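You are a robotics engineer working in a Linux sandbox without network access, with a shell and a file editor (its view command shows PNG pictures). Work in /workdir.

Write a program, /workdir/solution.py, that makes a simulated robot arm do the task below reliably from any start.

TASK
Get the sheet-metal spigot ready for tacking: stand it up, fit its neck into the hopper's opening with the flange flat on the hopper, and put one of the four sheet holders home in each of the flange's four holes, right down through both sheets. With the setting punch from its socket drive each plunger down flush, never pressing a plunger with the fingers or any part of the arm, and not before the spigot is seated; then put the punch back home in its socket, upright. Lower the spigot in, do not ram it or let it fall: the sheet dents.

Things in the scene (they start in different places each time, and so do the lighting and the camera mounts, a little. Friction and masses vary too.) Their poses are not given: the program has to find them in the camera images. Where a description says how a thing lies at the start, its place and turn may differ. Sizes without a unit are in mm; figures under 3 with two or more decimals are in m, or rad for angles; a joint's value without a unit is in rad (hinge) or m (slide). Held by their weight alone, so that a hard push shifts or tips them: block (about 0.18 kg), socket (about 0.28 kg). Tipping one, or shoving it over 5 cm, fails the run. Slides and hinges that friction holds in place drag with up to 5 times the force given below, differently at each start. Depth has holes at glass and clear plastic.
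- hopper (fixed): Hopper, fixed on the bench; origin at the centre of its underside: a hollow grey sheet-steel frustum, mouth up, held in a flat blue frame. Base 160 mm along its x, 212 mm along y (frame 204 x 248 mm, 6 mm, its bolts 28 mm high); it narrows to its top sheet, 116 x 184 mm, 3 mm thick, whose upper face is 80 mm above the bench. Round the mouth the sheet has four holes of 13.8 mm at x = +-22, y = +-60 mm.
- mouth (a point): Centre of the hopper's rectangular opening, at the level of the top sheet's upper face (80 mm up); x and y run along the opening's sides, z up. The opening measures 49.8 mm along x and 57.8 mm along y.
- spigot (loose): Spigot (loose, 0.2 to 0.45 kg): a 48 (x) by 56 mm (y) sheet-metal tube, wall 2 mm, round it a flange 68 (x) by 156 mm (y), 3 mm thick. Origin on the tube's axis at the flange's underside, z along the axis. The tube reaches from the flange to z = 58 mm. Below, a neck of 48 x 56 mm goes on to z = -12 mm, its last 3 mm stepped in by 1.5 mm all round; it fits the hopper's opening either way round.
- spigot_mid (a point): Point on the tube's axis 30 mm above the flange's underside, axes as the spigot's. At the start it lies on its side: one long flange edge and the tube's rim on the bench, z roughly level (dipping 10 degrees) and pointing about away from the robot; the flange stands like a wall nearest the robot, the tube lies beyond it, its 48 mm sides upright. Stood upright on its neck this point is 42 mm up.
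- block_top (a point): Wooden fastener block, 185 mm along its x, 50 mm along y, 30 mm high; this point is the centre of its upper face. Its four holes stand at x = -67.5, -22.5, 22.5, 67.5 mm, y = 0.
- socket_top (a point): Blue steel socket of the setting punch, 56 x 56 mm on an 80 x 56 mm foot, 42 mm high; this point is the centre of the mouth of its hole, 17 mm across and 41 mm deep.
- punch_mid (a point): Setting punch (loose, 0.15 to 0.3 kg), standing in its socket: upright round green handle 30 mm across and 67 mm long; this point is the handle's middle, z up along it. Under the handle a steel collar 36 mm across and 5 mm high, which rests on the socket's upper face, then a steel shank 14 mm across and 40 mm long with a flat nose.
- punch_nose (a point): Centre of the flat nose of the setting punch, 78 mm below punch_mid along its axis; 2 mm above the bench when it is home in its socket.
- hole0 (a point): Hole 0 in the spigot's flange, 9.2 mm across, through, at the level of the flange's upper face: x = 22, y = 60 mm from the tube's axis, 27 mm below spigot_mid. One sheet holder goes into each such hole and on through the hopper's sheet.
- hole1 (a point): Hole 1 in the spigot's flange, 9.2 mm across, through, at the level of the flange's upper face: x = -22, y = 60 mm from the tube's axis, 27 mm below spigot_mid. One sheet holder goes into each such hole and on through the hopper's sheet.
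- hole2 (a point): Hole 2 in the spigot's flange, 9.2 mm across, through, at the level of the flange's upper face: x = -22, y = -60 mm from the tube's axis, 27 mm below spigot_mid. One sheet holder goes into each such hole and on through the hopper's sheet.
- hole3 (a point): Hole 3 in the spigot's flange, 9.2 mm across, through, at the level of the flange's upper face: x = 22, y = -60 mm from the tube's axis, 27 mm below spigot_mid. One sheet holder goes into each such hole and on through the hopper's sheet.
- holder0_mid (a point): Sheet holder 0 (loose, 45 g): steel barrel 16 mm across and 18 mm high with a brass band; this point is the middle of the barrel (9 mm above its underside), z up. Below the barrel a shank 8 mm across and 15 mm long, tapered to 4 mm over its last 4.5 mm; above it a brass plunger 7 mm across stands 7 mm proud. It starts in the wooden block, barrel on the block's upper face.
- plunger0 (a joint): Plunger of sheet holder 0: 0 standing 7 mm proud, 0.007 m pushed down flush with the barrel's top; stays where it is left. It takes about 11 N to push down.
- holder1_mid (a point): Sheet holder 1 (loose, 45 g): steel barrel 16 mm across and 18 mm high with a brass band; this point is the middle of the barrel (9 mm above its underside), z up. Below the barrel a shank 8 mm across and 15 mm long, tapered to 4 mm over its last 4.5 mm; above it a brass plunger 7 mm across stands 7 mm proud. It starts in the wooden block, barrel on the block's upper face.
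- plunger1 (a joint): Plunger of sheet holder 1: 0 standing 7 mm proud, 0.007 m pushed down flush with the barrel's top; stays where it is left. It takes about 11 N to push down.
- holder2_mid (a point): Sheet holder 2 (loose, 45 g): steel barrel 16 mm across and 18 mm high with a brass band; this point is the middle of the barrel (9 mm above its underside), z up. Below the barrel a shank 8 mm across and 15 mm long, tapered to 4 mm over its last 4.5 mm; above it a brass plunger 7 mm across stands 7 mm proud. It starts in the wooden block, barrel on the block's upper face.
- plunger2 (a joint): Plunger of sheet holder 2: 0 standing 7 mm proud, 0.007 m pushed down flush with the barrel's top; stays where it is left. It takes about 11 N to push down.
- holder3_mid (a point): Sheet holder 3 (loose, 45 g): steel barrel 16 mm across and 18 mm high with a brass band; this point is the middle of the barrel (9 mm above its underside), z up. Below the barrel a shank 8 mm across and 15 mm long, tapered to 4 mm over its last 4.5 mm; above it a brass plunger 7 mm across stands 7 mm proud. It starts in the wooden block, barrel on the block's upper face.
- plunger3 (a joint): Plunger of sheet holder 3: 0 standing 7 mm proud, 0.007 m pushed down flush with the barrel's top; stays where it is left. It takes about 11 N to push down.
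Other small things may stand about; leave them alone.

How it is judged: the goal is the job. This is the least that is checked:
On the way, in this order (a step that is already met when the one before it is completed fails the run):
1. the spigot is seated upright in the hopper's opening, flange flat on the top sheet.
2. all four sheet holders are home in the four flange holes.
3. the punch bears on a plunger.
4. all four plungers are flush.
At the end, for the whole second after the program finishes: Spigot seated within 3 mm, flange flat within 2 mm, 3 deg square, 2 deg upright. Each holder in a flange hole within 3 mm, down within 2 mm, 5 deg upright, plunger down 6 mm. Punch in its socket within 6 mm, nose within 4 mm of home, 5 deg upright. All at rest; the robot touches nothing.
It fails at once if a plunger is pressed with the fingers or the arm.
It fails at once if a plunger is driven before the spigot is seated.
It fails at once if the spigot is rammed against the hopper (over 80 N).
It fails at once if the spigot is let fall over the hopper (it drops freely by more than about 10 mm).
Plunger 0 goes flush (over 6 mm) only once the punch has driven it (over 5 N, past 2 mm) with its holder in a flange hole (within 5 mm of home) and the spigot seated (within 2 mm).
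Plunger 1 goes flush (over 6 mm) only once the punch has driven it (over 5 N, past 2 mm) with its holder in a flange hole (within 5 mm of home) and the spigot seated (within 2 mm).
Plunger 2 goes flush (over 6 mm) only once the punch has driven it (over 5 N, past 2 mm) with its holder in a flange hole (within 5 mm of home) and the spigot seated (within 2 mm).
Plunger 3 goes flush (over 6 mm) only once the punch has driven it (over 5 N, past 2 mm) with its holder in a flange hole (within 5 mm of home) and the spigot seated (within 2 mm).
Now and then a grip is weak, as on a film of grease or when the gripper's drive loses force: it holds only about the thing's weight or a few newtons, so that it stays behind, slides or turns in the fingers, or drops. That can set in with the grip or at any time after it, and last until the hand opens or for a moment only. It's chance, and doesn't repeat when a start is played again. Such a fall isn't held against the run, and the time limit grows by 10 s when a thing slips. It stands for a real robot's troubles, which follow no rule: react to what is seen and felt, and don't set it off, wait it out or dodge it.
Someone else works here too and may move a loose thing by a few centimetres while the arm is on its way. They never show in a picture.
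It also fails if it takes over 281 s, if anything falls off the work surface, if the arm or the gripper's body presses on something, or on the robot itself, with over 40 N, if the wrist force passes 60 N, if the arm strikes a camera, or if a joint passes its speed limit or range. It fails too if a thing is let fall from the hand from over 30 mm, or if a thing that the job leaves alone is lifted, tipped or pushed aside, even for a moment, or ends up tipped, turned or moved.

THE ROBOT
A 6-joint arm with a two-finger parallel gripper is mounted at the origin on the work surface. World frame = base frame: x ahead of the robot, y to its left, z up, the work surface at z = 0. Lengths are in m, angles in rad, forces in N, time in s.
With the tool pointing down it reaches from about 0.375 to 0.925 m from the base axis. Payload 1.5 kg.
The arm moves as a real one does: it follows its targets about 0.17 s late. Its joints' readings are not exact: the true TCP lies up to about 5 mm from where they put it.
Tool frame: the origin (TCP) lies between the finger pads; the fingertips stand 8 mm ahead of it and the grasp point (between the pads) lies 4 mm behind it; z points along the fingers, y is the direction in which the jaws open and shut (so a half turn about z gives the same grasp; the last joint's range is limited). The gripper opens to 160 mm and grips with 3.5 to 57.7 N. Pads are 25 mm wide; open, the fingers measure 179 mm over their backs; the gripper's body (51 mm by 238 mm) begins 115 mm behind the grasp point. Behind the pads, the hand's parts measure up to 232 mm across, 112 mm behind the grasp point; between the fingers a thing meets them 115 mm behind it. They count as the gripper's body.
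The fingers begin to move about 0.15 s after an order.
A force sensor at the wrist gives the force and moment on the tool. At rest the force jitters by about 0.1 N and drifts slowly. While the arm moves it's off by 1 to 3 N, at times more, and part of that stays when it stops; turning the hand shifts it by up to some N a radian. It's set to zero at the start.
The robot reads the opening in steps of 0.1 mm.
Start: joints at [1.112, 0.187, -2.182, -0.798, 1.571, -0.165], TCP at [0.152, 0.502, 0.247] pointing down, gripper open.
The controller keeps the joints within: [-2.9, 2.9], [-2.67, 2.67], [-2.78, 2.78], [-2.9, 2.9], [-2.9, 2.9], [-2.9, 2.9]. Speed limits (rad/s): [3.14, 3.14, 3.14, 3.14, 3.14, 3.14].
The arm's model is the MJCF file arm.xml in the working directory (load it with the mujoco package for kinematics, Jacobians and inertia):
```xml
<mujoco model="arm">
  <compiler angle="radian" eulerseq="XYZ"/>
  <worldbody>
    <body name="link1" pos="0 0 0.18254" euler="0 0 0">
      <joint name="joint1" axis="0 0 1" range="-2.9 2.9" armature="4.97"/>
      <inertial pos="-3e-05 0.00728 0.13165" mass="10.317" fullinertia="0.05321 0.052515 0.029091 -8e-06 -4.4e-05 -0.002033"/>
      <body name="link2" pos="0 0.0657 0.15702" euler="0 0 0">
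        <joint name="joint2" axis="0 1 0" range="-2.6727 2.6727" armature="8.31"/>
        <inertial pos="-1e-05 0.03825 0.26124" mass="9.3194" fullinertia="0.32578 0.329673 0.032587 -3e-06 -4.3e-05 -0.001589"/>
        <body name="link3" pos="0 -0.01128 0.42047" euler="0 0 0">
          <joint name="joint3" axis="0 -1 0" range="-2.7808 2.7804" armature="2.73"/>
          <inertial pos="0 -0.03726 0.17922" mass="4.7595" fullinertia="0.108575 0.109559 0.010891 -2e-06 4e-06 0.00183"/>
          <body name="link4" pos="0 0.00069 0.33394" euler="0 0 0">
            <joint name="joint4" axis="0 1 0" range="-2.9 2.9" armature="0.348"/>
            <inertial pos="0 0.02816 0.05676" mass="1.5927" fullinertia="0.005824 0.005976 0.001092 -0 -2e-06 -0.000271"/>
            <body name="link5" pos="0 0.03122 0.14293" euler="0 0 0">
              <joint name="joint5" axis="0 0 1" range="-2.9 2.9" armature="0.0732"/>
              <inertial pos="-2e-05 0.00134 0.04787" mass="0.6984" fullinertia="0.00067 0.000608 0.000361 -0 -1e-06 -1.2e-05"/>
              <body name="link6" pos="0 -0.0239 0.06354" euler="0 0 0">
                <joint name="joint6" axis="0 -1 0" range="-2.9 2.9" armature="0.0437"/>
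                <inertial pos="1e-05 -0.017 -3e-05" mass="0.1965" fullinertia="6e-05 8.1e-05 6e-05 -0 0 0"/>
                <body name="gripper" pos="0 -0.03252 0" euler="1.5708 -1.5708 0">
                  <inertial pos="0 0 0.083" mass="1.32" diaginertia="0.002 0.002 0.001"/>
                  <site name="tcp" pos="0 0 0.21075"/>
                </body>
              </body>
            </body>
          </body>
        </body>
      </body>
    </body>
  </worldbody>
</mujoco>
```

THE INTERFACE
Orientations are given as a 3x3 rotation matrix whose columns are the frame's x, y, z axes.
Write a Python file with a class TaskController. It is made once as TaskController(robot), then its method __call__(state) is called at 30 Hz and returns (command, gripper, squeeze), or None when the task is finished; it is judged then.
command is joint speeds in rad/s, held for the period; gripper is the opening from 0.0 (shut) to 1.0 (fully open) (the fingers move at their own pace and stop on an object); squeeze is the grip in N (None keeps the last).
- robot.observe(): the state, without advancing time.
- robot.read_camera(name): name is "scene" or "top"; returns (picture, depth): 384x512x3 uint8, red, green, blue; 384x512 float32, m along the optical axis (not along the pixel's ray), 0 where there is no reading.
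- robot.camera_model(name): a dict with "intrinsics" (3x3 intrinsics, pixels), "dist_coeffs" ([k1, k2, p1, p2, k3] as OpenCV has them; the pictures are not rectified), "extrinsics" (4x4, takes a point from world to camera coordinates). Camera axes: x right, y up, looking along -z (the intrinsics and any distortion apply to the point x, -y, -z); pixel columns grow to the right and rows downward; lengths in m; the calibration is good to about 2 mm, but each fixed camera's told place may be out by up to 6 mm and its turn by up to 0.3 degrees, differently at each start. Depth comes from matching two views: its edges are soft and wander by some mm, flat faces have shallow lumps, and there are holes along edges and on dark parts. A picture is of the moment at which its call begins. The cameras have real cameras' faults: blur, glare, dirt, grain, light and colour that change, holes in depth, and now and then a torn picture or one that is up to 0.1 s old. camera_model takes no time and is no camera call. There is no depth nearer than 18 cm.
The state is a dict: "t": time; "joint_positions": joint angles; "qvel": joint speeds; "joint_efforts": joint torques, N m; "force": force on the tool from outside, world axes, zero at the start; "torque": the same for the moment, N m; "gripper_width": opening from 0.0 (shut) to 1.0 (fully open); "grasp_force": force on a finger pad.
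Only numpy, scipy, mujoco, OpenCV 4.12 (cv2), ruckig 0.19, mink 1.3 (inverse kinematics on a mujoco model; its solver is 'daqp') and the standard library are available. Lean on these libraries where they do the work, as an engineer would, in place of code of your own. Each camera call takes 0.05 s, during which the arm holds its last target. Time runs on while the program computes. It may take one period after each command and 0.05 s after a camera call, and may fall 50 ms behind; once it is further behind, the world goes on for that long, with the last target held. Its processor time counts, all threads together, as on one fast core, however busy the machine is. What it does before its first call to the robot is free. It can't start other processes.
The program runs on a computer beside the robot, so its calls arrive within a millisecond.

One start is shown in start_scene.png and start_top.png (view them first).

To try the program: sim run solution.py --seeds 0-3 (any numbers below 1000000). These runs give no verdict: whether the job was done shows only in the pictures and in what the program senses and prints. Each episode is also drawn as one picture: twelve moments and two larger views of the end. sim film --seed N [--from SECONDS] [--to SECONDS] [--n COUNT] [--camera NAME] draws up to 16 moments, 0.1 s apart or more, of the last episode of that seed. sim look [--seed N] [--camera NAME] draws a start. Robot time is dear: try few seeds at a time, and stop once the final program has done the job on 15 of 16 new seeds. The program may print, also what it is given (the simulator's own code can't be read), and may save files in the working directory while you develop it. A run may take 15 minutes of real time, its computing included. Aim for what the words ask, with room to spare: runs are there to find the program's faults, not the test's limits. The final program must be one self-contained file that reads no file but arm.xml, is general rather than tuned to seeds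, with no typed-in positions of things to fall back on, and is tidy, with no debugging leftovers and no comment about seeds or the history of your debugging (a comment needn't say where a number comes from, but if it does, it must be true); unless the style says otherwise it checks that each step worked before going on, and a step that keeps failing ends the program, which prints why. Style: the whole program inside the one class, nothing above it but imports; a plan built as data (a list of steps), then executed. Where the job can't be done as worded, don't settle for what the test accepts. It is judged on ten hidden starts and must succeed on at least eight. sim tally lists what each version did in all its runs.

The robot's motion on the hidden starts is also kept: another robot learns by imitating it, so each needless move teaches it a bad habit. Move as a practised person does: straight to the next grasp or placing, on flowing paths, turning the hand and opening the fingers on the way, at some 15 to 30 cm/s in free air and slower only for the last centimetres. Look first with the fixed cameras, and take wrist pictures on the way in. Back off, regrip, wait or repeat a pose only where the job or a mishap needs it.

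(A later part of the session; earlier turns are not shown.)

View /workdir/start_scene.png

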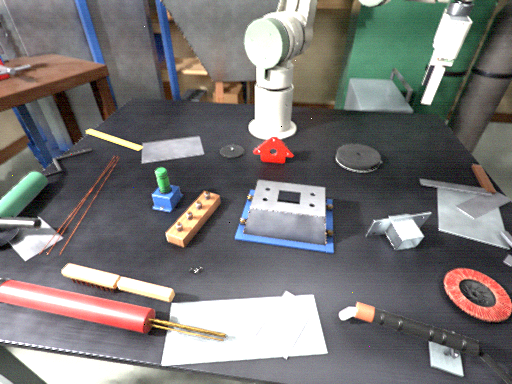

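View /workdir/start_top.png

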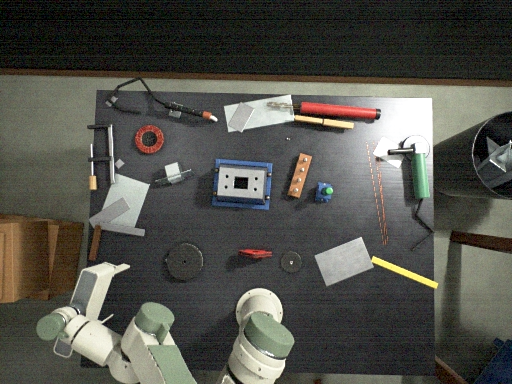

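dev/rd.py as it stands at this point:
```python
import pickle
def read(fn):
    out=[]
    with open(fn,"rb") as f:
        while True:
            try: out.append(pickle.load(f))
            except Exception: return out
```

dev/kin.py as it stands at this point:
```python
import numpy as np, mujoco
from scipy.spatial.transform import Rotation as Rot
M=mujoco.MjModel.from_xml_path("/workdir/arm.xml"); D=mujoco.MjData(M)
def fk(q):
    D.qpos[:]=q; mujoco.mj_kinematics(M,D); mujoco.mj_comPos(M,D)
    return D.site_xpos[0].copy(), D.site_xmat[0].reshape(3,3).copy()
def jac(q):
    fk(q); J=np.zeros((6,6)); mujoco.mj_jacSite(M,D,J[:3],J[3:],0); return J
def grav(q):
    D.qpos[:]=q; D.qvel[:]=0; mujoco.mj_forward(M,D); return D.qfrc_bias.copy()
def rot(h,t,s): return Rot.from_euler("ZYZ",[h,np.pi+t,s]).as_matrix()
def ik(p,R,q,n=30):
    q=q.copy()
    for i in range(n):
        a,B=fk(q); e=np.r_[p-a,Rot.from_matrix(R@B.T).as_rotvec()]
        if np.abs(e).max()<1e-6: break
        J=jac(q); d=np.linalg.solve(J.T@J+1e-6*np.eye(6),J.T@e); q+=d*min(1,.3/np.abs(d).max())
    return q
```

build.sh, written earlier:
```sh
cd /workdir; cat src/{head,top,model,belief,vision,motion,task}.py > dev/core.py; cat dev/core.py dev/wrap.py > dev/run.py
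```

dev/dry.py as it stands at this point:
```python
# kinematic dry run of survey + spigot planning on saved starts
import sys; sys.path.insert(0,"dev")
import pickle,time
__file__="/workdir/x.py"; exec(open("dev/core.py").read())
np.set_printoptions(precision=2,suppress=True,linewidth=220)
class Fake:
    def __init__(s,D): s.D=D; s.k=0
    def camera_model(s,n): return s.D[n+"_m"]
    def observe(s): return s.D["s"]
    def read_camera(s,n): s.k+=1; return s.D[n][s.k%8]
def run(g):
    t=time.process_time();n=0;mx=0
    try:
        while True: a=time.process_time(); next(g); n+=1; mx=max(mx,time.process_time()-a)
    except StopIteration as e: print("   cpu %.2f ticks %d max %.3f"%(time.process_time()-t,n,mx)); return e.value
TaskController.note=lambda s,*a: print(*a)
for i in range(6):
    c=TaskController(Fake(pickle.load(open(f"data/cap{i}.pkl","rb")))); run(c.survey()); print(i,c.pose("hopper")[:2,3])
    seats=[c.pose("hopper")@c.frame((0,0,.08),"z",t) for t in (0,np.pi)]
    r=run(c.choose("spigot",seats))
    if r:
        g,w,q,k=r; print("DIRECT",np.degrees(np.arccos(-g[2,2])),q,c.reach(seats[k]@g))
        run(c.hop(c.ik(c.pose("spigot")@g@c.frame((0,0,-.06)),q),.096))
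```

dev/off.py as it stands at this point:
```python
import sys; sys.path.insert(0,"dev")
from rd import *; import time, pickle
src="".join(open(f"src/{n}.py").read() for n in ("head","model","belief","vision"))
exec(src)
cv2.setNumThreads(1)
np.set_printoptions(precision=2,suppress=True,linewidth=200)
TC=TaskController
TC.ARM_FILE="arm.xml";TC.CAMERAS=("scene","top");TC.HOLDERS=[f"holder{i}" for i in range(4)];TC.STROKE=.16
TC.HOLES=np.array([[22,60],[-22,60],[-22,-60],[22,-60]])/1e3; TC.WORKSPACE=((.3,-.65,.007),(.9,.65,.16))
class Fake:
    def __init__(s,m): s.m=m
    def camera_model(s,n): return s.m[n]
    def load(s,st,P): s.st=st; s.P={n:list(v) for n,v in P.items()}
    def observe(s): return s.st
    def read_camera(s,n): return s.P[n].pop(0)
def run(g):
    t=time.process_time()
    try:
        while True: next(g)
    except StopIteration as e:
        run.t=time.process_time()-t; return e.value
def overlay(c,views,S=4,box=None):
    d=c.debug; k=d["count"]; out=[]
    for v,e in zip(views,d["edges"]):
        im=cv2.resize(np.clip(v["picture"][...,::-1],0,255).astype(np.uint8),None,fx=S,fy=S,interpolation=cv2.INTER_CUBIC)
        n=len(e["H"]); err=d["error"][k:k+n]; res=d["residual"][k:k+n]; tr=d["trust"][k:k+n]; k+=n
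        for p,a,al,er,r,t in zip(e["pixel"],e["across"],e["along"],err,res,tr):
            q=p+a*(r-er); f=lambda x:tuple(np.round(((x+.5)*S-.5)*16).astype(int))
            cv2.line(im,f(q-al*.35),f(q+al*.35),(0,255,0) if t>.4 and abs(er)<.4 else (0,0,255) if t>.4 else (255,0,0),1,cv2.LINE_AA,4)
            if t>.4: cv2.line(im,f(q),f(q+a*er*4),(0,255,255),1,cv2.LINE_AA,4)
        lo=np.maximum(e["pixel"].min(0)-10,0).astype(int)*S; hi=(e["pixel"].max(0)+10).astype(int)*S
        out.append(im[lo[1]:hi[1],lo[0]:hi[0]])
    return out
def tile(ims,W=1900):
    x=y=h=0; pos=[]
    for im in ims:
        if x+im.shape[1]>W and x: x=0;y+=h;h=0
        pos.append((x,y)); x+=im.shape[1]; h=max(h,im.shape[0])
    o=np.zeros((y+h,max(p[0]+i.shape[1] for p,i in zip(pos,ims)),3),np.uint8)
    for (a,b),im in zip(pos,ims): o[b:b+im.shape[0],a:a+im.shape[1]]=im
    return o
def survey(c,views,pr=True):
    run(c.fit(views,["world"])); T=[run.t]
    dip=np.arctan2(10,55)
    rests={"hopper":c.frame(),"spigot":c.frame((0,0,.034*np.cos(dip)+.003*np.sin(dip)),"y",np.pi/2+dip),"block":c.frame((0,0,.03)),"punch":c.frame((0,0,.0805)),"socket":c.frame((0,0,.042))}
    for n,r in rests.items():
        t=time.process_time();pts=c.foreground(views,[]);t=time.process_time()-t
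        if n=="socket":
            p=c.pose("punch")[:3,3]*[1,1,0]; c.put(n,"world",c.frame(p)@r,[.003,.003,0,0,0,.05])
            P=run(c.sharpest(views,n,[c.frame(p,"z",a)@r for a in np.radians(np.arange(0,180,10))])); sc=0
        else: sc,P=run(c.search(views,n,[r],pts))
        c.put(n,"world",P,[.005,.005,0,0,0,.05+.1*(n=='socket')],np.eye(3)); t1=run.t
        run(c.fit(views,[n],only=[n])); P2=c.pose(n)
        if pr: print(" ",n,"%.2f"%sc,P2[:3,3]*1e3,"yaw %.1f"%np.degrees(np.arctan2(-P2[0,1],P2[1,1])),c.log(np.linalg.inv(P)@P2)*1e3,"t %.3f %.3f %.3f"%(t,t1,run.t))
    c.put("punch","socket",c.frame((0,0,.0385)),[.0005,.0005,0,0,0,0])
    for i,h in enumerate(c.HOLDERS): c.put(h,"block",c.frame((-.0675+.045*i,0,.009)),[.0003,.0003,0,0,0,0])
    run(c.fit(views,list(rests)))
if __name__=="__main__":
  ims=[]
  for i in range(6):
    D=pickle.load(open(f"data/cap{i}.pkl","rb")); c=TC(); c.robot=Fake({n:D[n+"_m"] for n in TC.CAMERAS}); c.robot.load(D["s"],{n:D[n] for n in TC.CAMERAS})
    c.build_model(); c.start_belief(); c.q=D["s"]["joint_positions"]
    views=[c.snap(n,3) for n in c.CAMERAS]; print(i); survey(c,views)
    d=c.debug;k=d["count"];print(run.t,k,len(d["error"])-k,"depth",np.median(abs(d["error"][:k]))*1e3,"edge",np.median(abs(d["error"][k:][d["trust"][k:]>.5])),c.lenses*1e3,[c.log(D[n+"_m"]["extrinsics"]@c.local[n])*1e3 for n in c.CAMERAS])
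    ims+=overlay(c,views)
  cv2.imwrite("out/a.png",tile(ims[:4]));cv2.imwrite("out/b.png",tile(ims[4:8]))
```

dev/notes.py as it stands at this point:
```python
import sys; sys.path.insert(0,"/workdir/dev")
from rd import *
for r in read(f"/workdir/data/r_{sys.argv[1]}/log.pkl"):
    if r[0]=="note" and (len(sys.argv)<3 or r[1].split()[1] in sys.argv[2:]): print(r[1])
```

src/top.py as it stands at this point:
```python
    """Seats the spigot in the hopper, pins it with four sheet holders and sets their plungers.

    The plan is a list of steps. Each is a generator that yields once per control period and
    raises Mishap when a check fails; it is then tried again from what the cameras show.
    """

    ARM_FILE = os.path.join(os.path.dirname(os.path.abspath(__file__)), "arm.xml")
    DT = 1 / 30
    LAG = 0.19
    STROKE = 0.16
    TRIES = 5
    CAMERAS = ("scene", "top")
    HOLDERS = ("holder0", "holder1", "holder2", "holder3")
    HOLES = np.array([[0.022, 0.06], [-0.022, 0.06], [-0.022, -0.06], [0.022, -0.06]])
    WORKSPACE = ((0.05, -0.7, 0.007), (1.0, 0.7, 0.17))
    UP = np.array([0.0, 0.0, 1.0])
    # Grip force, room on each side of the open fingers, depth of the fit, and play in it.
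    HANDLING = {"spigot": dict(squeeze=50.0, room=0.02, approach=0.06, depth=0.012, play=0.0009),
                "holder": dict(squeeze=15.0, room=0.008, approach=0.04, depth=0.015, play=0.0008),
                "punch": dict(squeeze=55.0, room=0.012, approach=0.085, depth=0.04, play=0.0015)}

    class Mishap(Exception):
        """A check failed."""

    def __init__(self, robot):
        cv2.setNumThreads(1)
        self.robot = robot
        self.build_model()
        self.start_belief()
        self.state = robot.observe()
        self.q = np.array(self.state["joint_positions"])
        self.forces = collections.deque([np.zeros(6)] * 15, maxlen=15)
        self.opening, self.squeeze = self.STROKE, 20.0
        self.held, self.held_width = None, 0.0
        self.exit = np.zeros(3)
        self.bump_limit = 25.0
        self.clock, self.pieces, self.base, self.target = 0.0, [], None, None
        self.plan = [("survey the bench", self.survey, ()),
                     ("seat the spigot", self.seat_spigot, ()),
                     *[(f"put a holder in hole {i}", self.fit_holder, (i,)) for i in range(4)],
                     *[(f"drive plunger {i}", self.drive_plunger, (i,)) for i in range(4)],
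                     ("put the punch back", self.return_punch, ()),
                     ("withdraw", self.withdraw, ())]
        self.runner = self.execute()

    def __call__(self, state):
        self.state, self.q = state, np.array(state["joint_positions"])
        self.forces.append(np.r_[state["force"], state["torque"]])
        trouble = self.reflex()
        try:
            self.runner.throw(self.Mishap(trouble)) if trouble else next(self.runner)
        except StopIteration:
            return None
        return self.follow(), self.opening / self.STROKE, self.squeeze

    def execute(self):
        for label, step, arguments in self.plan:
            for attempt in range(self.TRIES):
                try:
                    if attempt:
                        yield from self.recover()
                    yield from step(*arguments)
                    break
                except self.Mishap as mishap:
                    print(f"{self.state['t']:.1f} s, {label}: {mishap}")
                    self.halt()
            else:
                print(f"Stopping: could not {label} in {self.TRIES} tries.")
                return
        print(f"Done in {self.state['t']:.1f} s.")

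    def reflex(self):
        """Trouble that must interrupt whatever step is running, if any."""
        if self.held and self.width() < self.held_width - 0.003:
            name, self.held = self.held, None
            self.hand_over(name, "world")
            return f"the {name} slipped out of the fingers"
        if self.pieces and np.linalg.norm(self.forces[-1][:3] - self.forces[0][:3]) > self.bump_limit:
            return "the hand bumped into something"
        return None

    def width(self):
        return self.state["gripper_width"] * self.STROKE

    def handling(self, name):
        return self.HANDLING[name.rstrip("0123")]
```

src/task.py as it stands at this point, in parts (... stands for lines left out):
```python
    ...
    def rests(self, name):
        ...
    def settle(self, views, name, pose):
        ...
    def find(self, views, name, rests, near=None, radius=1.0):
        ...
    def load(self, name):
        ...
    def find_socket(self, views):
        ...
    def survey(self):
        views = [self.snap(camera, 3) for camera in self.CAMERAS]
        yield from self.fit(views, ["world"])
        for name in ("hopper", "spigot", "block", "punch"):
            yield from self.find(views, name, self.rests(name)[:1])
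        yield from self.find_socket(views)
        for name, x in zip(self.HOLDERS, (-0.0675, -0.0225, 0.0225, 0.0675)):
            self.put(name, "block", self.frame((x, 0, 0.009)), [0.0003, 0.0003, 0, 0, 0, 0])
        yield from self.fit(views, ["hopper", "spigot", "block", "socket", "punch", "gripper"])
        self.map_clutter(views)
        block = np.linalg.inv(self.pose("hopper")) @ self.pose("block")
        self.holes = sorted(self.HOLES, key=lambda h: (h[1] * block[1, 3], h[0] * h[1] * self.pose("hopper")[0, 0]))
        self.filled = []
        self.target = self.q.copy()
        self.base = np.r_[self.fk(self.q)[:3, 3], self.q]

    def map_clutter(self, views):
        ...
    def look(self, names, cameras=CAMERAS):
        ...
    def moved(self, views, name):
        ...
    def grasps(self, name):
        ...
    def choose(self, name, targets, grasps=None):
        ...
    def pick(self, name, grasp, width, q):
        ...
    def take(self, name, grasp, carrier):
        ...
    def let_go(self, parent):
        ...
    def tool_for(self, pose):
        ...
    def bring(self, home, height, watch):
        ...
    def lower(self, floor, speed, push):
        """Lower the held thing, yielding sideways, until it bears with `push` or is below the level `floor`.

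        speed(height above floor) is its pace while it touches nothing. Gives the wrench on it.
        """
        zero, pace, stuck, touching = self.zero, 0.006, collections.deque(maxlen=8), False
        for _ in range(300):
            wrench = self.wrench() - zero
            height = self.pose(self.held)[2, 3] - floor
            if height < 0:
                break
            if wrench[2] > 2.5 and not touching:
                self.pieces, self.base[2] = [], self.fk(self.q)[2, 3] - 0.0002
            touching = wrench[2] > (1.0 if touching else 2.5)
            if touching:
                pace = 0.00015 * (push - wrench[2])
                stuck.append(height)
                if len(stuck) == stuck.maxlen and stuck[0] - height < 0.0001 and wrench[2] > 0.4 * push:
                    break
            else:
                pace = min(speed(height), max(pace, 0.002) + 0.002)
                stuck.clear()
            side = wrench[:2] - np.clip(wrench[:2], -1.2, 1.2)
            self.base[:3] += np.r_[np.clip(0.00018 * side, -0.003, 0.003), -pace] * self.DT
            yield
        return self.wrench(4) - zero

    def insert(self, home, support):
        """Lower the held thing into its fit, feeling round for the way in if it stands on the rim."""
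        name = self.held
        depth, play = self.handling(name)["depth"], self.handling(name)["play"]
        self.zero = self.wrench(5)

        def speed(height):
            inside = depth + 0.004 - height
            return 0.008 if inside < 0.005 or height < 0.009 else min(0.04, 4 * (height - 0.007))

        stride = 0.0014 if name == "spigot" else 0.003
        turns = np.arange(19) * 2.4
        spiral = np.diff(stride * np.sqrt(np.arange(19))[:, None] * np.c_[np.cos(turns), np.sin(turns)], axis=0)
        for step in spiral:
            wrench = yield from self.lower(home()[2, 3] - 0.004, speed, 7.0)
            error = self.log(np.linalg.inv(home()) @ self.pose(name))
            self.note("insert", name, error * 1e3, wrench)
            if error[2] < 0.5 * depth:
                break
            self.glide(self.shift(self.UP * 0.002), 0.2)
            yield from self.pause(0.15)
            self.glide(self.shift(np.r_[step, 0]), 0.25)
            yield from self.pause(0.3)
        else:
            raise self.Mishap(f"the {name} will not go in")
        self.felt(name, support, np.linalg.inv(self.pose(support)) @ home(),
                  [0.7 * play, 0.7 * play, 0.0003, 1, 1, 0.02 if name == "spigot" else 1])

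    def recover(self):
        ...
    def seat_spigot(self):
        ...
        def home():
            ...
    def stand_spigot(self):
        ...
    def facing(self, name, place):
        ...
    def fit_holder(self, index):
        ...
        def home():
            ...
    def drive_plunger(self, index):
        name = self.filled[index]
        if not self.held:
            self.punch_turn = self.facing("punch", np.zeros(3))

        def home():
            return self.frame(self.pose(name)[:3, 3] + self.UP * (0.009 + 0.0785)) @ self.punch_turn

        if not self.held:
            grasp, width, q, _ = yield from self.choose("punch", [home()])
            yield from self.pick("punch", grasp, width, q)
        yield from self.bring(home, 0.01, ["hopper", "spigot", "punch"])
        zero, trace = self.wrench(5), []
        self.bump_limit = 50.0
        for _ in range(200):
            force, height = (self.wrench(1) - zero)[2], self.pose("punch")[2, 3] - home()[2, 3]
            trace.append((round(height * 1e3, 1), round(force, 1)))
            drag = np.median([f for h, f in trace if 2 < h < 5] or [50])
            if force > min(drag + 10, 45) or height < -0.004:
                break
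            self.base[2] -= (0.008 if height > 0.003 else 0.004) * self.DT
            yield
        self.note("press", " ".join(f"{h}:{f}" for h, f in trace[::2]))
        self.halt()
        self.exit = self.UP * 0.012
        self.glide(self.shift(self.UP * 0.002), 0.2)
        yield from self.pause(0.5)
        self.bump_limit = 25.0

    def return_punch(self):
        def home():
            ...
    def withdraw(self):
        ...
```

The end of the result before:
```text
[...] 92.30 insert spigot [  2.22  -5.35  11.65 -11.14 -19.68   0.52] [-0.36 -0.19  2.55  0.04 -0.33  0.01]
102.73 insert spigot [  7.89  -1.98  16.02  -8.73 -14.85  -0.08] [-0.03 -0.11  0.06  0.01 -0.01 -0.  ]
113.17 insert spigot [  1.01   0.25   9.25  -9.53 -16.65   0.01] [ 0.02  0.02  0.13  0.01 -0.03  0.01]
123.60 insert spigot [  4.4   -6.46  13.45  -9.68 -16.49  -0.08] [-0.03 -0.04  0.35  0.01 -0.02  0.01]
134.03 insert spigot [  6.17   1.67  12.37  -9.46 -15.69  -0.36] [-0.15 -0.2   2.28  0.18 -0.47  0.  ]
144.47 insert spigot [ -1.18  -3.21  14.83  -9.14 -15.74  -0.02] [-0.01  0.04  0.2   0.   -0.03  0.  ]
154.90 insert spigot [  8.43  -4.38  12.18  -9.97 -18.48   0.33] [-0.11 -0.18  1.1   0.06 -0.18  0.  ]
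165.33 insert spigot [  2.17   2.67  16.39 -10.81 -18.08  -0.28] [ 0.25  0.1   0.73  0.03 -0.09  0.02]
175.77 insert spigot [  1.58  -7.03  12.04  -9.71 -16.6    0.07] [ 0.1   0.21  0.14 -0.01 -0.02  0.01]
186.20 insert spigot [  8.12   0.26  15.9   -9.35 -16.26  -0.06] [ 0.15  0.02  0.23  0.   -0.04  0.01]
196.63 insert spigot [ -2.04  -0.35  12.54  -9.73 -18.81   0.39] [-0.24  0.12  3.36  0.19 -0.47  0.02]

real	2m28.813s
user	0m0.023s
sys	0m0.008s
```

```bash
cd /workdir && wc -l src/*.py && cat > dev/replay.py <<'E'
# replay a recorded run open-loop; draw every fit.  usage: replay.py id t0 t1 [S]
import sys; sys.path.insert(0,"dev")
import pickle,time
from rd import *
o=open("dev/off.py").read(); __file__="/workdir/x.py"
exec(open("dev/core.py").read()); exec(o[o.index("def overlay"):o.index("def survey")])
np.set_printoptions(precision=2,suppress=True,linewidth=220)
rid=sys.argv[1]; t0,t1=float(sys.argv[2]),float(sys.argv[3]); S=int(sys.argv[4]) if len(sys.argv)>4 else 4
L=read(f"data/r_{rid}/log.pkl")
class Fake:
    i=0
    def camera_model(s,n): return L[0][1][n]
    def nxt(s,k):
        s.i+=1
        while L[s.i][0] in ("note","cmd","dump"): s.i+=1
        assert L[s.i][0]==k,("diverged",k,L[s.i][0]); return L[s.i]
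    def observe(s): return s.nxt("obs")[1]
    def read_camera(s,n):
        a,b=pickle.load(open(f"data/r_{rid}/{s.nxt('cam')[2]}.pkl","rb")); return a,(b/16000).astype(np.float32)
ims=[]
class C(TaskController):
    def note(s,*a):
        if s.state["t"]>=t0: print("%.2f"%s.state["t"],*a)
    def fit(s,views,names,only=None):
        def snapshot(): return {n:s.pose(n)[:3,3]*1e3 for n in names}
        b=snapshot(); yield from super().fit(views,names,only)
        if s.state["t"]>=t0 and not only and names!=["world"]:
            a=snapshot(); print("%.2f fit"%s.state["t"],{n:a[n]-b[n] for n in a},"je",s.joint_error*1e3,"lens",s.lenses*1e3,"qv %.2f"%abs(views[0]["qvel"]).max())
            ims.extend(overlay(s,views,S))
f=Fake(); c=C(f)
try:
    while True:
        st=f.nxt("tick")[1]
        if st["t"]>t1 or c(st) is None: break
except (AssertionError,IndexError) as e: print(e)
if ims: cv2.imwrite("out/a.png",tile(ims))
E
python dev/replay.py d1fea 1 9.5
cat > dev/tr.py <<'E'
import sys; sys.path.insert(0,"dev")
from kin import *; from rd import *
np.set_printoptions(precision=2,suppress=True,linewidth=200)
L=read(f"data/r_{sys.argv[1]}/log.pkl"); t0,t1=map(float,sys.argv[2:4]); k=int(sys.argv[4]) if len(sys.argv)>4 else 2; i=0
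for r in L:
    if r[0]=="tick": st=r[1]
    if r[0]=="note" and t0<=st["t"]<=t1: print("   ",r[1][:150])
    if r[0]=="cmd" and t0<=st["t"]<=t1 and r[1] is not None:
        i+=1
        if i%k==0:
            p=fk(st["joint_positions"])[0]
            print("%.2f"%st["t"],p*1e3,(fk(r[2])[0]-p)*1e3 if r[2] is not None else st["joint_positions"]*1e3,st["force"],st["torque"],"w %.1f g %.1f"%(st["gripper_width"]*160,st["grasp_force"]))
E
python dev/tr.py d1fea 0 1.7 3; python dev/tr.py d1fea 4 6.5 3;  python dev/tr.py d1fea 8.2 11.2 2
```

View /workdir/out/a.png

```text
   77 src/belief.py
   12 src/head.py
  214 src/model.py
  161 src/motion.py
  375 src/task.py
   87 src/top.py
  255 src/vision.py
 1181 total
1.23 fit {'hopper': array([ 0.38, -0.08,  0.  ]), 'spigot': array([-1.35, -0.28, -0.  ]), 'block': array([ 0.67, -0.15, -0.  ]), 'socket': array([ 0.46, -0.06,  0.  ]), 'punch': array([ 0.55, -0.13,  0.  ]), 'gripper': array([-1.24, -1.13, -2.27])} je [ 0.41  2.45 -2.07  0.75  1.55  0.24] lens [-0.48 -1.07  0.38 -0.04  0.43 -0.81] qv 0.00
1.63 choice 45.00000000000001 [ 0.22  1.13 -0.99  0.35  1.98  0.31] [-0.24  1.22 -2.16 -2.53  1.92 -0.38]
1.63 hop 0.0 0.015 [0.   0.3  0.   2.18 1.8  0.5 ]
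4.07 moved spigot 0.029372973 0.016258374
4.23 fit {'gripper': array([ 1.87,  0.3 , -1.48]), 'hopper': array([ 1.07,  0.04, -0.  ]), 'spigot': array([ 1.1 , -0.02, -0.  ])} je [-0.32  3.28 -1.58  0.26  0.86 -0.45] lens [-0.87 -1.26  0.14  0.3  -2.04 10.61] qv 0.11
5.40 fit {'gripper': array([-0.27, -0.44, -0.13]), 'hopper': array([-0.  ,  0.03, -0.  ])} je [-0.47  2.9  -1.6   0.28  1.16 -0.1 ] lens [-0.96 -1.27  0.09  0.42 -0.97 11.19] qv 0.01
5.47 grip spigot 55.76594148537134 49.91150924615795
5.47 offset spigot [-0.03 -3.76 -8.67  8.25 17.39 -5.57]
5.57 hop 0.05 0.012930444701726593 [0.   0.98 0.02 2.69 2.29 0.57]
8.77 fit {'gripper': array([-0.8 ,  0.2 , -5.77]), 'hopper': array([ 0.02, -0.18,  0.  ]), 'spigot': array([-2.13,  0.14, -3.58])} je [ 0.21  4.36 -0.25  4.17  0.85 -0.17] lens [ -1.26  -1.26  -0.17   0.45 -56.88   2.83] qv 0.07
8.77 aim [ 1.33 -0.45 -0.36]
0.37 [149.26 496.91 238.99] [ 1111.79   192.43 -2189.59  -791.78  1570.86  -165.22] [ 0.06 -0.07 -0.2 ] [-0.01  0.02 -0.01] w 160.0 g 0.0
    0.47 find hopper 0.24309501
0.47 [149.24 496.9  238.97] [ 1111.8    192.45 -2189.57  -791.71  1570.88  -165.22] [-0.13  0.22 -0.08] [ 0.01  0.   -0.01] w 160.0 g 0.0
0.57 [149.25 496.86 238.94] [ 1111.79   192.46 -2189.63  -791.7   1570.82  -165.21] [ 0.01  0.09 -0.16] [0.01 0.01 0.  ] w 160.0 g 0.0
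    0.63 find spigot 0.12417269
0.67 [149.25 496.93 238.99] [ 1111.83   192.45 -2189.54  -791.76  1570.85  -165.16] [-0.22  0.13 -0.24] [-0.01 -0.    0.01] w 160.0 g 0.0
0.77 [149.26 496.88 238.94] [ 1111.79   192.48 -2189.6   -791.73  1570.83  -165.17] [-0.02  0.06 -0.27] [-0.02  0.01  0.02] w 160.0 g 0.0
    0.80 find block 0.23079528
0.87 [149.27 496.9  238.98] [ 1111.78   192.45 -2189.58  -791.77  1570.84  -165.22] [-0.06 -0.03 -0.19] [-0.    0.01  0.01] w 160.0 g 0.0
    0.97 find punch 0.18080387
0.97 [149.24 496.9  238.98] [ 1111.82   192.42 -2189.6   -791.74  1570.87  -165.21] [-0.13  0.16 -0.27] [-0.   -0.01 -0.01] w 160.0 g 0.0
1.07 [149.27 496.88 238.95] [ 1111.76   192.47 -2189.59  -791.73  1570.84  -165.18] [-0.09  0.02 -0.26] [-0.    0.02 -0.01] w 160.0 g 0.0
1.17 [149.25 496.91 238.97] [ 1111.79   192.46 -2189.59  -791.78  1570.91  -165.2 ] [-0.31  0.18 -0.21] [-0.01  0.01  0.  ] w 160.0 g 0.0
1.27 [149.24 496.89 238.97] [0.01 0.   0.02] [-0.16 -0.12  0.04] [-0.    0.01 -0.02] w 160.0 g 0.0
1.37 [149.28 496.91 238.99] [-0.03 -0.01 -0.  ] [-0.24 -0.04 -0.1 ] [-0.    0.01  0.  ] w 160.0 g 0.0
1.47 [149.27 496.89 238.96] [-0.02  0.01  0.03] [ 0.04  0.21 -0.21] [ 0. -0. -0.] w 160.0 g 0.0
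1.57 [149.25 496.88 238.93] [-0.    0.02  0.06] [-0.08 -0.01 -0.4 ] [0.01 0.01 0.01] w 160.0 g 0.0
    1.63 choice 45.000 [ 0.22  1.13 -0.99  0.35  1.98  0.31] [-0.24  1.22 -2.16 -2.53  1.93 -0.38]
    1.63 hop 0.000 0.015 [0.   0.3  0.   2.18 1.8  0.5 ]
    4.07 moved spigot 0.030084074 0.016955387
4.07 [598.39 302.96  70.52] [-7.13  0.91 -7.52] [-2.89  0.6  -0.6 ] [-0.35 -1.04 -0.05] w 95.9 g 0.0
4.27 [599.57 304.2   69.26] [-13.49   1.27 -10.04] [-2.74 -0.43  0.7 ] [-0.36 -0.94 -0.01] w 95.9 g 0.0
4.37 [597.57 305.35  67.46] [-18.49   2.45 -13.37] [-2.05 -0.68  1.87] [-0.35 -0.94 -0.02] w 95.9 g 0.0
4.47 [592.09 307.13  63.54] [-20.97   3.4  -15.29] [-2.6  -0.23  0.61] [-0.36 -0.93 -0.01] w 95.9 g 0.0
4.57 [584.97 309.6   58.4 ] [-21.82   3.55 -15.96] [-2.25 -0.34  0.9 ] [-0.34 -0.95 -0.01] w 95.9 g 0.0
4.67 [577.35 312.34  52.91] [-21.05   2.95 -15.49] [-2.45 -0.83  0.14] [-0.34 -0.95  0.01] w 95.9 g 0.0
4.77 [569.64 314.93  47.42] [-18.15   1.83 -13.51] [-2.8  -0.29  0.48] [-0.35 -0.96 -0.02] w 95.9 g 0.0
4.87 [563.05 316.99  42.76] [-13.97   0.5  -10.61] [-2.89 -0.08  0.35] [-0.36 -0.94 -0.01] w 95.9 g 0.0
4.97 [558.71 318.43  39.51] [-10.17  -0.77  -7.76] [-3.46 -0.73  0.35] [-0.34 -0.95 -0.04] w 95.9 g 0.0
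5.07 [556.86 319.03  37.77] [-8.32 -1.37 -6.02] [-3.33 -0.43  0.55] [-0.34 -0.98 -0.02] w 95.9 g 0.0
5.17 [556.59 319.13  37.12] [-8.05 -1.47 -5.37] [-3.02 -0.18  0.58] [-0.36 -0.95 -0.01] w 95.9 g 0.0
5.37 [556.26 319.14  36.68] [-7.72 -1.48 -4.93] [-2.88 -0.15  0.85] [-0.34 -0.94 -0.03] w 67.4 g 0.0
    5.47 grip spigot 55.766 49.912
    5.47 offset spigot [-0.03 -3.82 -8.61  7.26 17.25 -6.06]
5.47 [556.22 319.29  36.52] [-7.68 -1.63 -4.77] [-2.27 -0.23  1.97] [-0.4  -0.69 -0.1 ] w 55.8 g 49.9
    5.57 hop 0.050 0.013 [0.   0.98 0.03 2.69 2.29 0.57]
5.57 [556.   319.25  36.54] [-7.46 -1.59 -4.74] [-2.41 -0.22  0.98] [-0.5  -0.95  0.02] w 55.8 g 49.9
5.67 [555.98 319.25  36.53] [-7.38 -1.78 -1.84] [-2.92 -0.49  0.42] [-0.49 -1.01 -0.01] w 55.8 g 49.9
5.77 [555.77 319.11  36.76] [-6.8  -2.69  8.22] [-2.93  0.   -3.17] [-0.55 -1.66 -0.03] w 55.8 g 49.9
5.87 [554.49 318.62  40.47] [-4.58 -4.73 23.23] [-2.72 -0.37 -4.37] [-0.6  -1.76 -0.01] w 55.8 g 49.9
5.97 [554.26 318.18  52.51] [-2.74 -8.75 36.34] [-4.5   0.1  -5.15] [-0.56 -1.73 -0.04] w 55.8 g 49.9
6.07 [556.39 315.49  72.86] [ -2.45 -12.75  43.79] [-2.07 -0.84 -2.57] [-0.55 -1.72 -0.08] w 55.8 g 49.9
6.17 [558.11 310.54  98.33] [ -0.89 -16.84  44.36] [-2.79 -0.26 -3.6 ] [-0.58 -1.57 -0.05] w 55.8 g 49.9
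6.27 [561.4  303.77 125.85] [ -0.05 -21.48  37.17] [-3.32  0.19 -1.71] [-0.55 -1.44 -0.05] w 55.8 g 49.9
6.37 [565.68 294.5  151.47] [  0.64 -25.91  23.84] [-4.19  0.37 -3.15] [-0.57 -1.31 -0.06] w 55.8 g 49.9
6.47 [570.45 282.71 171.24] [  1.58 -29.88   8.82] [-3.85 -0.21 -2.44] [-0.57 -1.18 -0.06] w 55.8 g 49.9
8.23 [663.78  18.84 191.48] [ -6.71  -0.67 -38.55] [-6.85 -0.8  -6.6 ] [-0.41  1.43 -0.03] w 55.8 g 49.9
8.30 [664.08  17.83 181.27] [ -7.02   0.33 -33.47] [-7.23 -0.36 -6.04] [-0.42  1.51 -0.05] w 55.8 g 49.9
8.37 [664.07  17.35 171.14] [ -7.     0.82 -25.12] [-6.97 -1.15 -7.09] [-0.44  1.58 -0.04] w 55.8 g 49.9
8.43 [663.91  17.2  163.22] [ -6.84   0.97 -17.92] [-6.18 -0.95 -8.23] [-0.47  1.64 -0.03] w 55.8 g 49.9
8.50 [663.57  17.23 158.82] [ -6.49   0.94 -14.68] [-6.16 -1.12 -7.77] [-0.42  1.57 -0.02] w 55.8 g 49.9
8.57 [663.09  17.28 156.73] [ -6.02   0.88 -14.17] [-6.7  -1.06 -7.22] [-0.42  1.54 -0.01] w 55.8 g 49.9
8.73 [662.22  17.11 152.76] [ -5.15   1.06 -12.14] [-6.21 -1.3  -7.36] [-0.42  1.54 -0.01] w 55.8 g 49.9
    8.77 aim [ 1.24 -0.44 -0.32]
8.80 [661.99  17.05 151.69] [ -4.88   1.1  -13.25] [-6.58 -1.21 -6.9 ] [-0.41  1.5  -0.03] w 55.8 g 49.9
8.87 [661.9   17.04 150.58] [ -4.57   1.03 -14.43] [-6.8  -1.33 -6.14] [-0.41  1.47 -0.02] w 55.8 g 49.9
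8.93 [661.79  17.   148.43] [ -4.1    0.94 -14.54] [-6.99 -1.11 -7.04] [-0.4   1.49 -0.02] w 55.8 g 49.9
9.00 [661.75  17.03 145.88] [ -3.7    0.79 -14.02] [-6.58 -1.37 -6.88] [-0.42  1.51 -0.01] w 55.8 g 49.9
9.07 [661.87  16.85 143.25] [ -3.61   0.9  -13.02] [-6.54 -1.04 -6.89] [-0.41  1.51 -0.02] w 55.8 g 49.9
9.13 [662.1   16.52 140.85] [ -3.79   1.21 -11.79] [-6.74 -1.16 -6.69] [-0.43  1.53 -0.03] w 55.8 g 49.9
9.20 [662.31  16.34 138.86] [ -4.     1.39 -10.5 ] [-6.22 -0.98 -6.62] [-0.41  1.53 -0.03] w 55.8 g 49.9
9.27 [662.42  16.23 137.36] [-4.11  1.5  -9.56] [-6.38 -0.88 -6.98] [-0.42  1.54 -0.02] w 55.8 g 49.9
9.33 [662.48  16.13 136.32] [-4.17  1.6  -9.1 ] [-6.52 -1.11 -6.8 ] [-0.42  1.53 -0.04] w 55.8 g 49.9
9.40 [662.52  16.16 135.72] [-4.21  1.57 -9.03] [-6.58 -1.02 -6.97] [-0.4   1.51 -0.02] w 55.8 g 49.9
9.47 [662.56  16.13 135.2 ] [-4.25  1.59 -9.05] [-6.5  -1.   -6.75] [-0.42  1.52 -0.03] w 55.8 g 49.9
9.53 [662.6   16.1  134.66] [-4.29  1.62 -9.04] [-6.71 -1.16 -6.79] [-0.4   1.51 -0.02] w 55.8 g 49.9
9.60 [662.59  16.13 134.1 ] [-4.28  1.6  -9.01] [-6.45 -0.93 -6.5 ] [-0.41  1.49 -0.01] w 55.8 g 49.9
9.67 [662.61  16.12 133.54] [-4.3   1.61 -8.99] [-6.33 -1.14 -6.71] [-0.42  1.51 -0.02] w 55.8 g 49.9
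9.73 [662.6   16.14 132.95] [-4.29  1.58 -8.93] [-6.39 -1.16 -6.51] [-0.41  1.48 -0.02] w 55.8 g 49.9
9.80 [662.59  16.38 132.4 ] [-4.28  1.35 -8.92] [-6.71 -1.27 -6.24] [-0.41  1.51 -0.03] w 55.8 g 49.9
9.87 [662.57  16.43 131.82] [-4.27  1.3  -8.87] [-6.43 -1.3  -6.66] [-0.41  1.51 -0.03] w 55.8 g 49.9
9.93 [662.58  16.52 131.29] [-4.27  1.21 -8.87] [-6.37 -0.93 -6.76] [-0.43  1.49 -0.01] w 55.8 g 49.9
10.00 [662.56  16.57 130.71] [-4.25  1.16 -8.83] [-6.45 -1.08 -6.89] [-0.4   1.49 -0.03] w 55.8 g 49.9
10.07 [662.58  16.6  130.19] [-4.27  1.13 -8.84] [-6.35 -1.06 -6.85] [-0.41  1.5  -0.01] w 55.8 g 49.9
10.13 [662.57  16.57 129.62] [-4.26  1.16 -8.81] [-6.51 -1.22 -6.57] [-0.41  1.5  -0.02] w 55.8 g 49.9
10.20 [662.58  16.61 129.1 ] [-4.27  1.11 -8.81] [-6.26 -1.24 -6.36] [-0.4   1.5  -0.03] w 55.8 g 49.9
10.27 [662.58  16.61 128.57] [-4.27  1.12 -8.82] [-6.23 -1.29 -6.67] [-0.4   1.5  -0.03] w 55.8 g 49.9
10.33 [662.56  16.63 128.02] [-4.25  1.1  -8.8 ] [-6.3  -1.27 -6.84] [-0.4   1.51 -0.01] w 55.8 g 49.9
10.40 [662.58  16.59 127.51] [-4.27  1.14 -8.82] [-6.31 -1.04 -6.75] [-0.41  1.51 -0.02] w 55.8 g 49.9
10.47 [662.58  16.63 126.97] [-4.27  1.1  -8.82] [-6.4  -1.22 -6.7 ] [-0.4   1.51 -0.02] w 55.8 g 49.9
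10.53 [662.58  16.61 126.43] [-4.27  1.11 -8.82] [-6.29 -1.25 -6.92] [-0.4   1.51 -0.02] w 55.8 g 49.9
10.60 [662.59  16.63 125.88] [-4.28  1.1  -8.8 ] [-6.1  -1.21 -6.75] [-0.4   1.49 -0.03] w 55.8 g 49.9
10.67 [662.59  16.58 125.37] [-4.28  1.15 -8.82] [-6.57 -1.06 -6.61] [-0.41  1.5  -0.02] w 55.8 g 49.9
10.73 [662.66  16.67 125.09] [-4.35  1.06 -9.08] [-6.58 -1.2  -5.79] [-0.34  1.36 -0.01] w 55.8 g 49.9
10.80 [662.79  16.72 125.01] [-4.48  1.01 -9.52] [-6.93 -1.19 -4.78] [-0.3   1.18 -0.02] w 55.8 g 49.9
10.87 [662.93  16.78 124.92] [-4.62  0.95 -0.22] [-7.12 -1.25 -3.64] [-0.19  1.   -0.02] w 55.8 g 49.9
10.93 [663.03  16.85 124.84] [-4.72  0.87 -0.18] [-6.94 -1.56 -2.34] [-0.12  0.7  -0.06] w 55.8 g 49.9
11.00 [662.6   16.4  125.29] [-4.29  1.33 -0.77] [-6.48 -1.73 -8.02] [-0.45  1.66 -0.  ] w 55.8 g 49.9
11.07 [662.55  16.37 128.6 ] [-4.24  1.36 -4.55] [-7.07 -0.61 -5.89] [-0.34  1.45  0.05] w 55.8 g 49.9
11.13 [662.74  16.45 131.27] [-4.43  1.28 -7.75] [-6.53 -0.77 -5.86] [-0.36  1.42  0.01] w 55.8 g 49.9
11.20 [662.76  16.33 131.54] [-4.45  1.4  -8.56] [-6.41 -1.3  -6.49] [-0.42  1.48 -0.04] w 55.8 g 49.9
```

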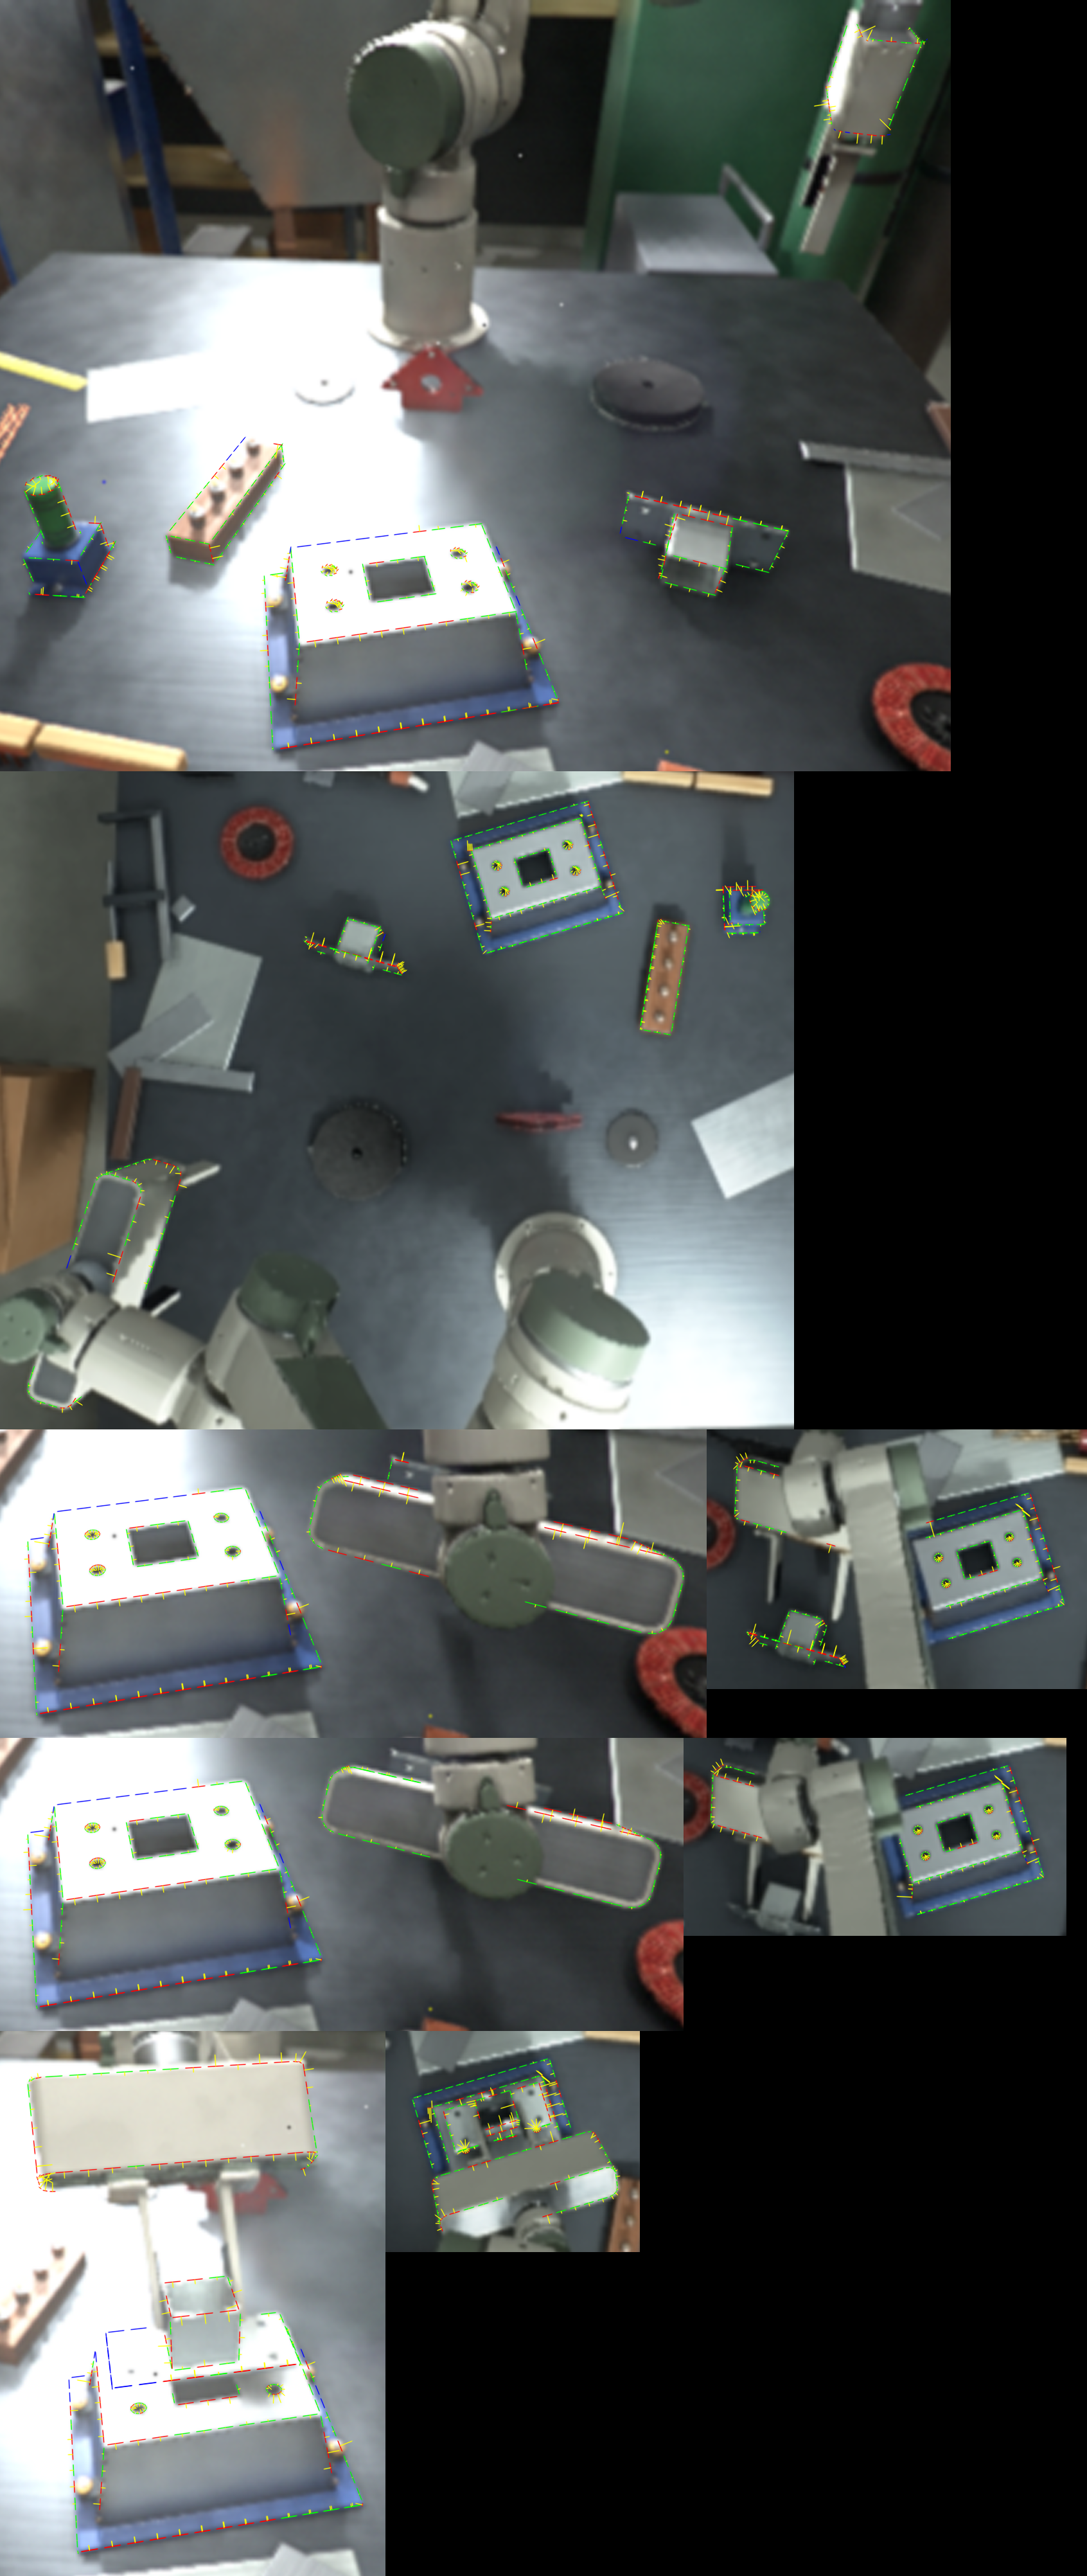

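```bash
cd /workdir && python - <<'E'
s=open("src/top.py").read()
s=s.replace('''    DT = 1 / 30
''','''    START = (1.112, 0.187, -2.182, -0.798, 1.571, -0.165)  # the controller's first target; the arm sags from it
    DT = 1 / 30
''')
open("src/top.py","w").write(s)
s=open("src/task.py").read()
s=s.replace('''        self.target = self.q.copy()
        self.base = np.r_[self.fk(self.q)[:3, 3], self.q]
''','''        self.target = np.array(self.START)
        self.base = np.r_[self.fk(self.target)[:3, 3], self.target]
''').replace("np.arange(19)","np.arange(7)").replace("for _ in range(300):","for _ in range(200):")
open("src/task.py","w").write(s)
E
bash dev/build.sh && time sim run dev/run.py --seeds 1; python dev/notes.py $(ls -t data | grep r_ | head -1 | cut -c3-)
```

```text
seed 1: stopped at 46.99 s: the program stopped with an error, or used up its computing time (46.99 s, 0.06 s of it while the program computed)
  peaks (forces smoothed over 0.04 s; joint_speed as a share of its limit): {'wrist_N': 5.38, 'joint_speed': 0.69}
  printed:
    Traceback (most recent call last):
      File "/workdir/dev/run.py", line 1214, in __call__
        out=super().__call__(st)
      File "/workdir/dev/run.py", line 64, in __call__
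        self.runner.throw(self.Mishap(trouble)) if trouble else next(self.runner)
                                                                ~~~~^^^^^^^^^^^^^
      File "/workdir/dev/run.py", line 75, in execute
        yield from step(*arguments)
      File "/workdir/dev/run.py", line 1152, in drive_plunger
        grasp, width, q, _ = yield from self.choose("punch", [home()])
        ^^^^^^^^^^^^^^^^^^
    TypeError: cannot unpack non-iterable NoneType object
    id d1fea
seed 1 drawn, picture: /workdir/pics/film_10_1.png
1 run
0.47 find hopper 0.24309501
0.63 find spigot 0.12417269
0.80 find block 0.23079528
0.97 find punch 0.18080387
1.63 choice 45.000 [ 0.22  1.13 -0.99  0.35  1.98  0.31] [-0.24  1.22 -2.16 -2.53  1.93 -0.38]
1.63 hop 0.000 0.015 [0.   0.3  0.   2.19 1.81 0.5 ]
4.00 moved spigot 0.028379356 0.012948471
5.40 grip spigot 55.766 49.939
5.40 offset spigot [ 0.48 -0.06 -0.49  0.44  0.92  0.1 ]
5.50 hop 0.050 0.015 [0.   0.98 0.03 2.66 2.26 0.57]
8.67 aim [ 1.28 -0.05 -0.77]
11.47 insert spigot [ 0.62 -0.1  -0.05 -0.16 -2.87  0.06] [-0.08  0.36  3.75  0.39 -0.38  0.05]
12.00 hop 0.000 0.001 [0.   0.63 0.27 1.35 1.25 0.5 ]
13.80 moved block 0.21385294 0.17111486
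15.02 grip holder0 14.770 15.000
15.02 offset holder0 [ 0.08  0.58 -0.58 -1.33  0.44  0.  ]
15.12 hop 0.050 0.010 [0.   0.97 0.14 1.55 1.26 0.57]
17.28 aim [-0.07 -0.24  0.04]
20.18 insert holder0 [-1.15 -0.04 -0.04 -0.47  2.94 -0.02] [-0.06 -0.04  4.15  0.03 -0.01  0.01]
20.82 hop 0.050 0.001 [0.   0.8  0.2  1.58 1.19 0.8 ]
22.85 moved block 0.28204077 0.18251668
24.03 grip holder1 14.770 15.000
24.03 offset holder1 [ 0.07  0.84 -0.54 -1.31  0.6   0.61]
24.10 hop 0.030 0.008 [0.   0.86 0.15 1.49 1.31 0.44]
26.20 aim [ 0.08 -0.1  -0.  ]
29.10 insert holder1 [-1.13 -0.02 -0.   -0.33  2.88 -0.  ] [-0.06  0.11  4.77  0.    0.07  0.  ]
29.73 hop 0.050 0.001 [0.   0.8  0.21 1.53 1.14 0.8 ]
31.73 moved block 0.312728 0.23524483
32.92 grip holder2 14.770 15.000
32.92 offset holder2 [ 0.29  0.63 -0.52 -1.2   0.83  0.05]
32.92 hop 0.000 0.011 [0.   0.55 0.14 1.32 1.24 0.3 ]
34.82 aim [ 0.21 -0.02  0.04]
37.72 insert holder2 [-1.1   0.16 -0.07  0.16  2.9  -0.  ] [-0.15  0.54  4.72  0.03  0.08  0.  ]
38.28 hop 0.000 0.005 [0.   0.5  0.18 1.42 1.23 0.5 ]
40.08 moved block 0.3489589 0.24719861
41.30 grip holder3 14.770 15.001
41.30 offset holder3 [ 0.27  0.59 -0.51 -1.3   0.75 -0.11]
41.33 hop 0.015 0.001 [0.   0.74 0.14 1.57 1.45 0.35]
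43.52 aim [ 0.1  -0.03 -0.11]
46.42 insert holder3 [-1.    0.07 -0.   -0.07  2.74  0.09] [-1.47  0.58  4.96  0.1   0.33  0.  ]

real	0m54.197s
user	0m0.031s
sys	0m0.009s
```

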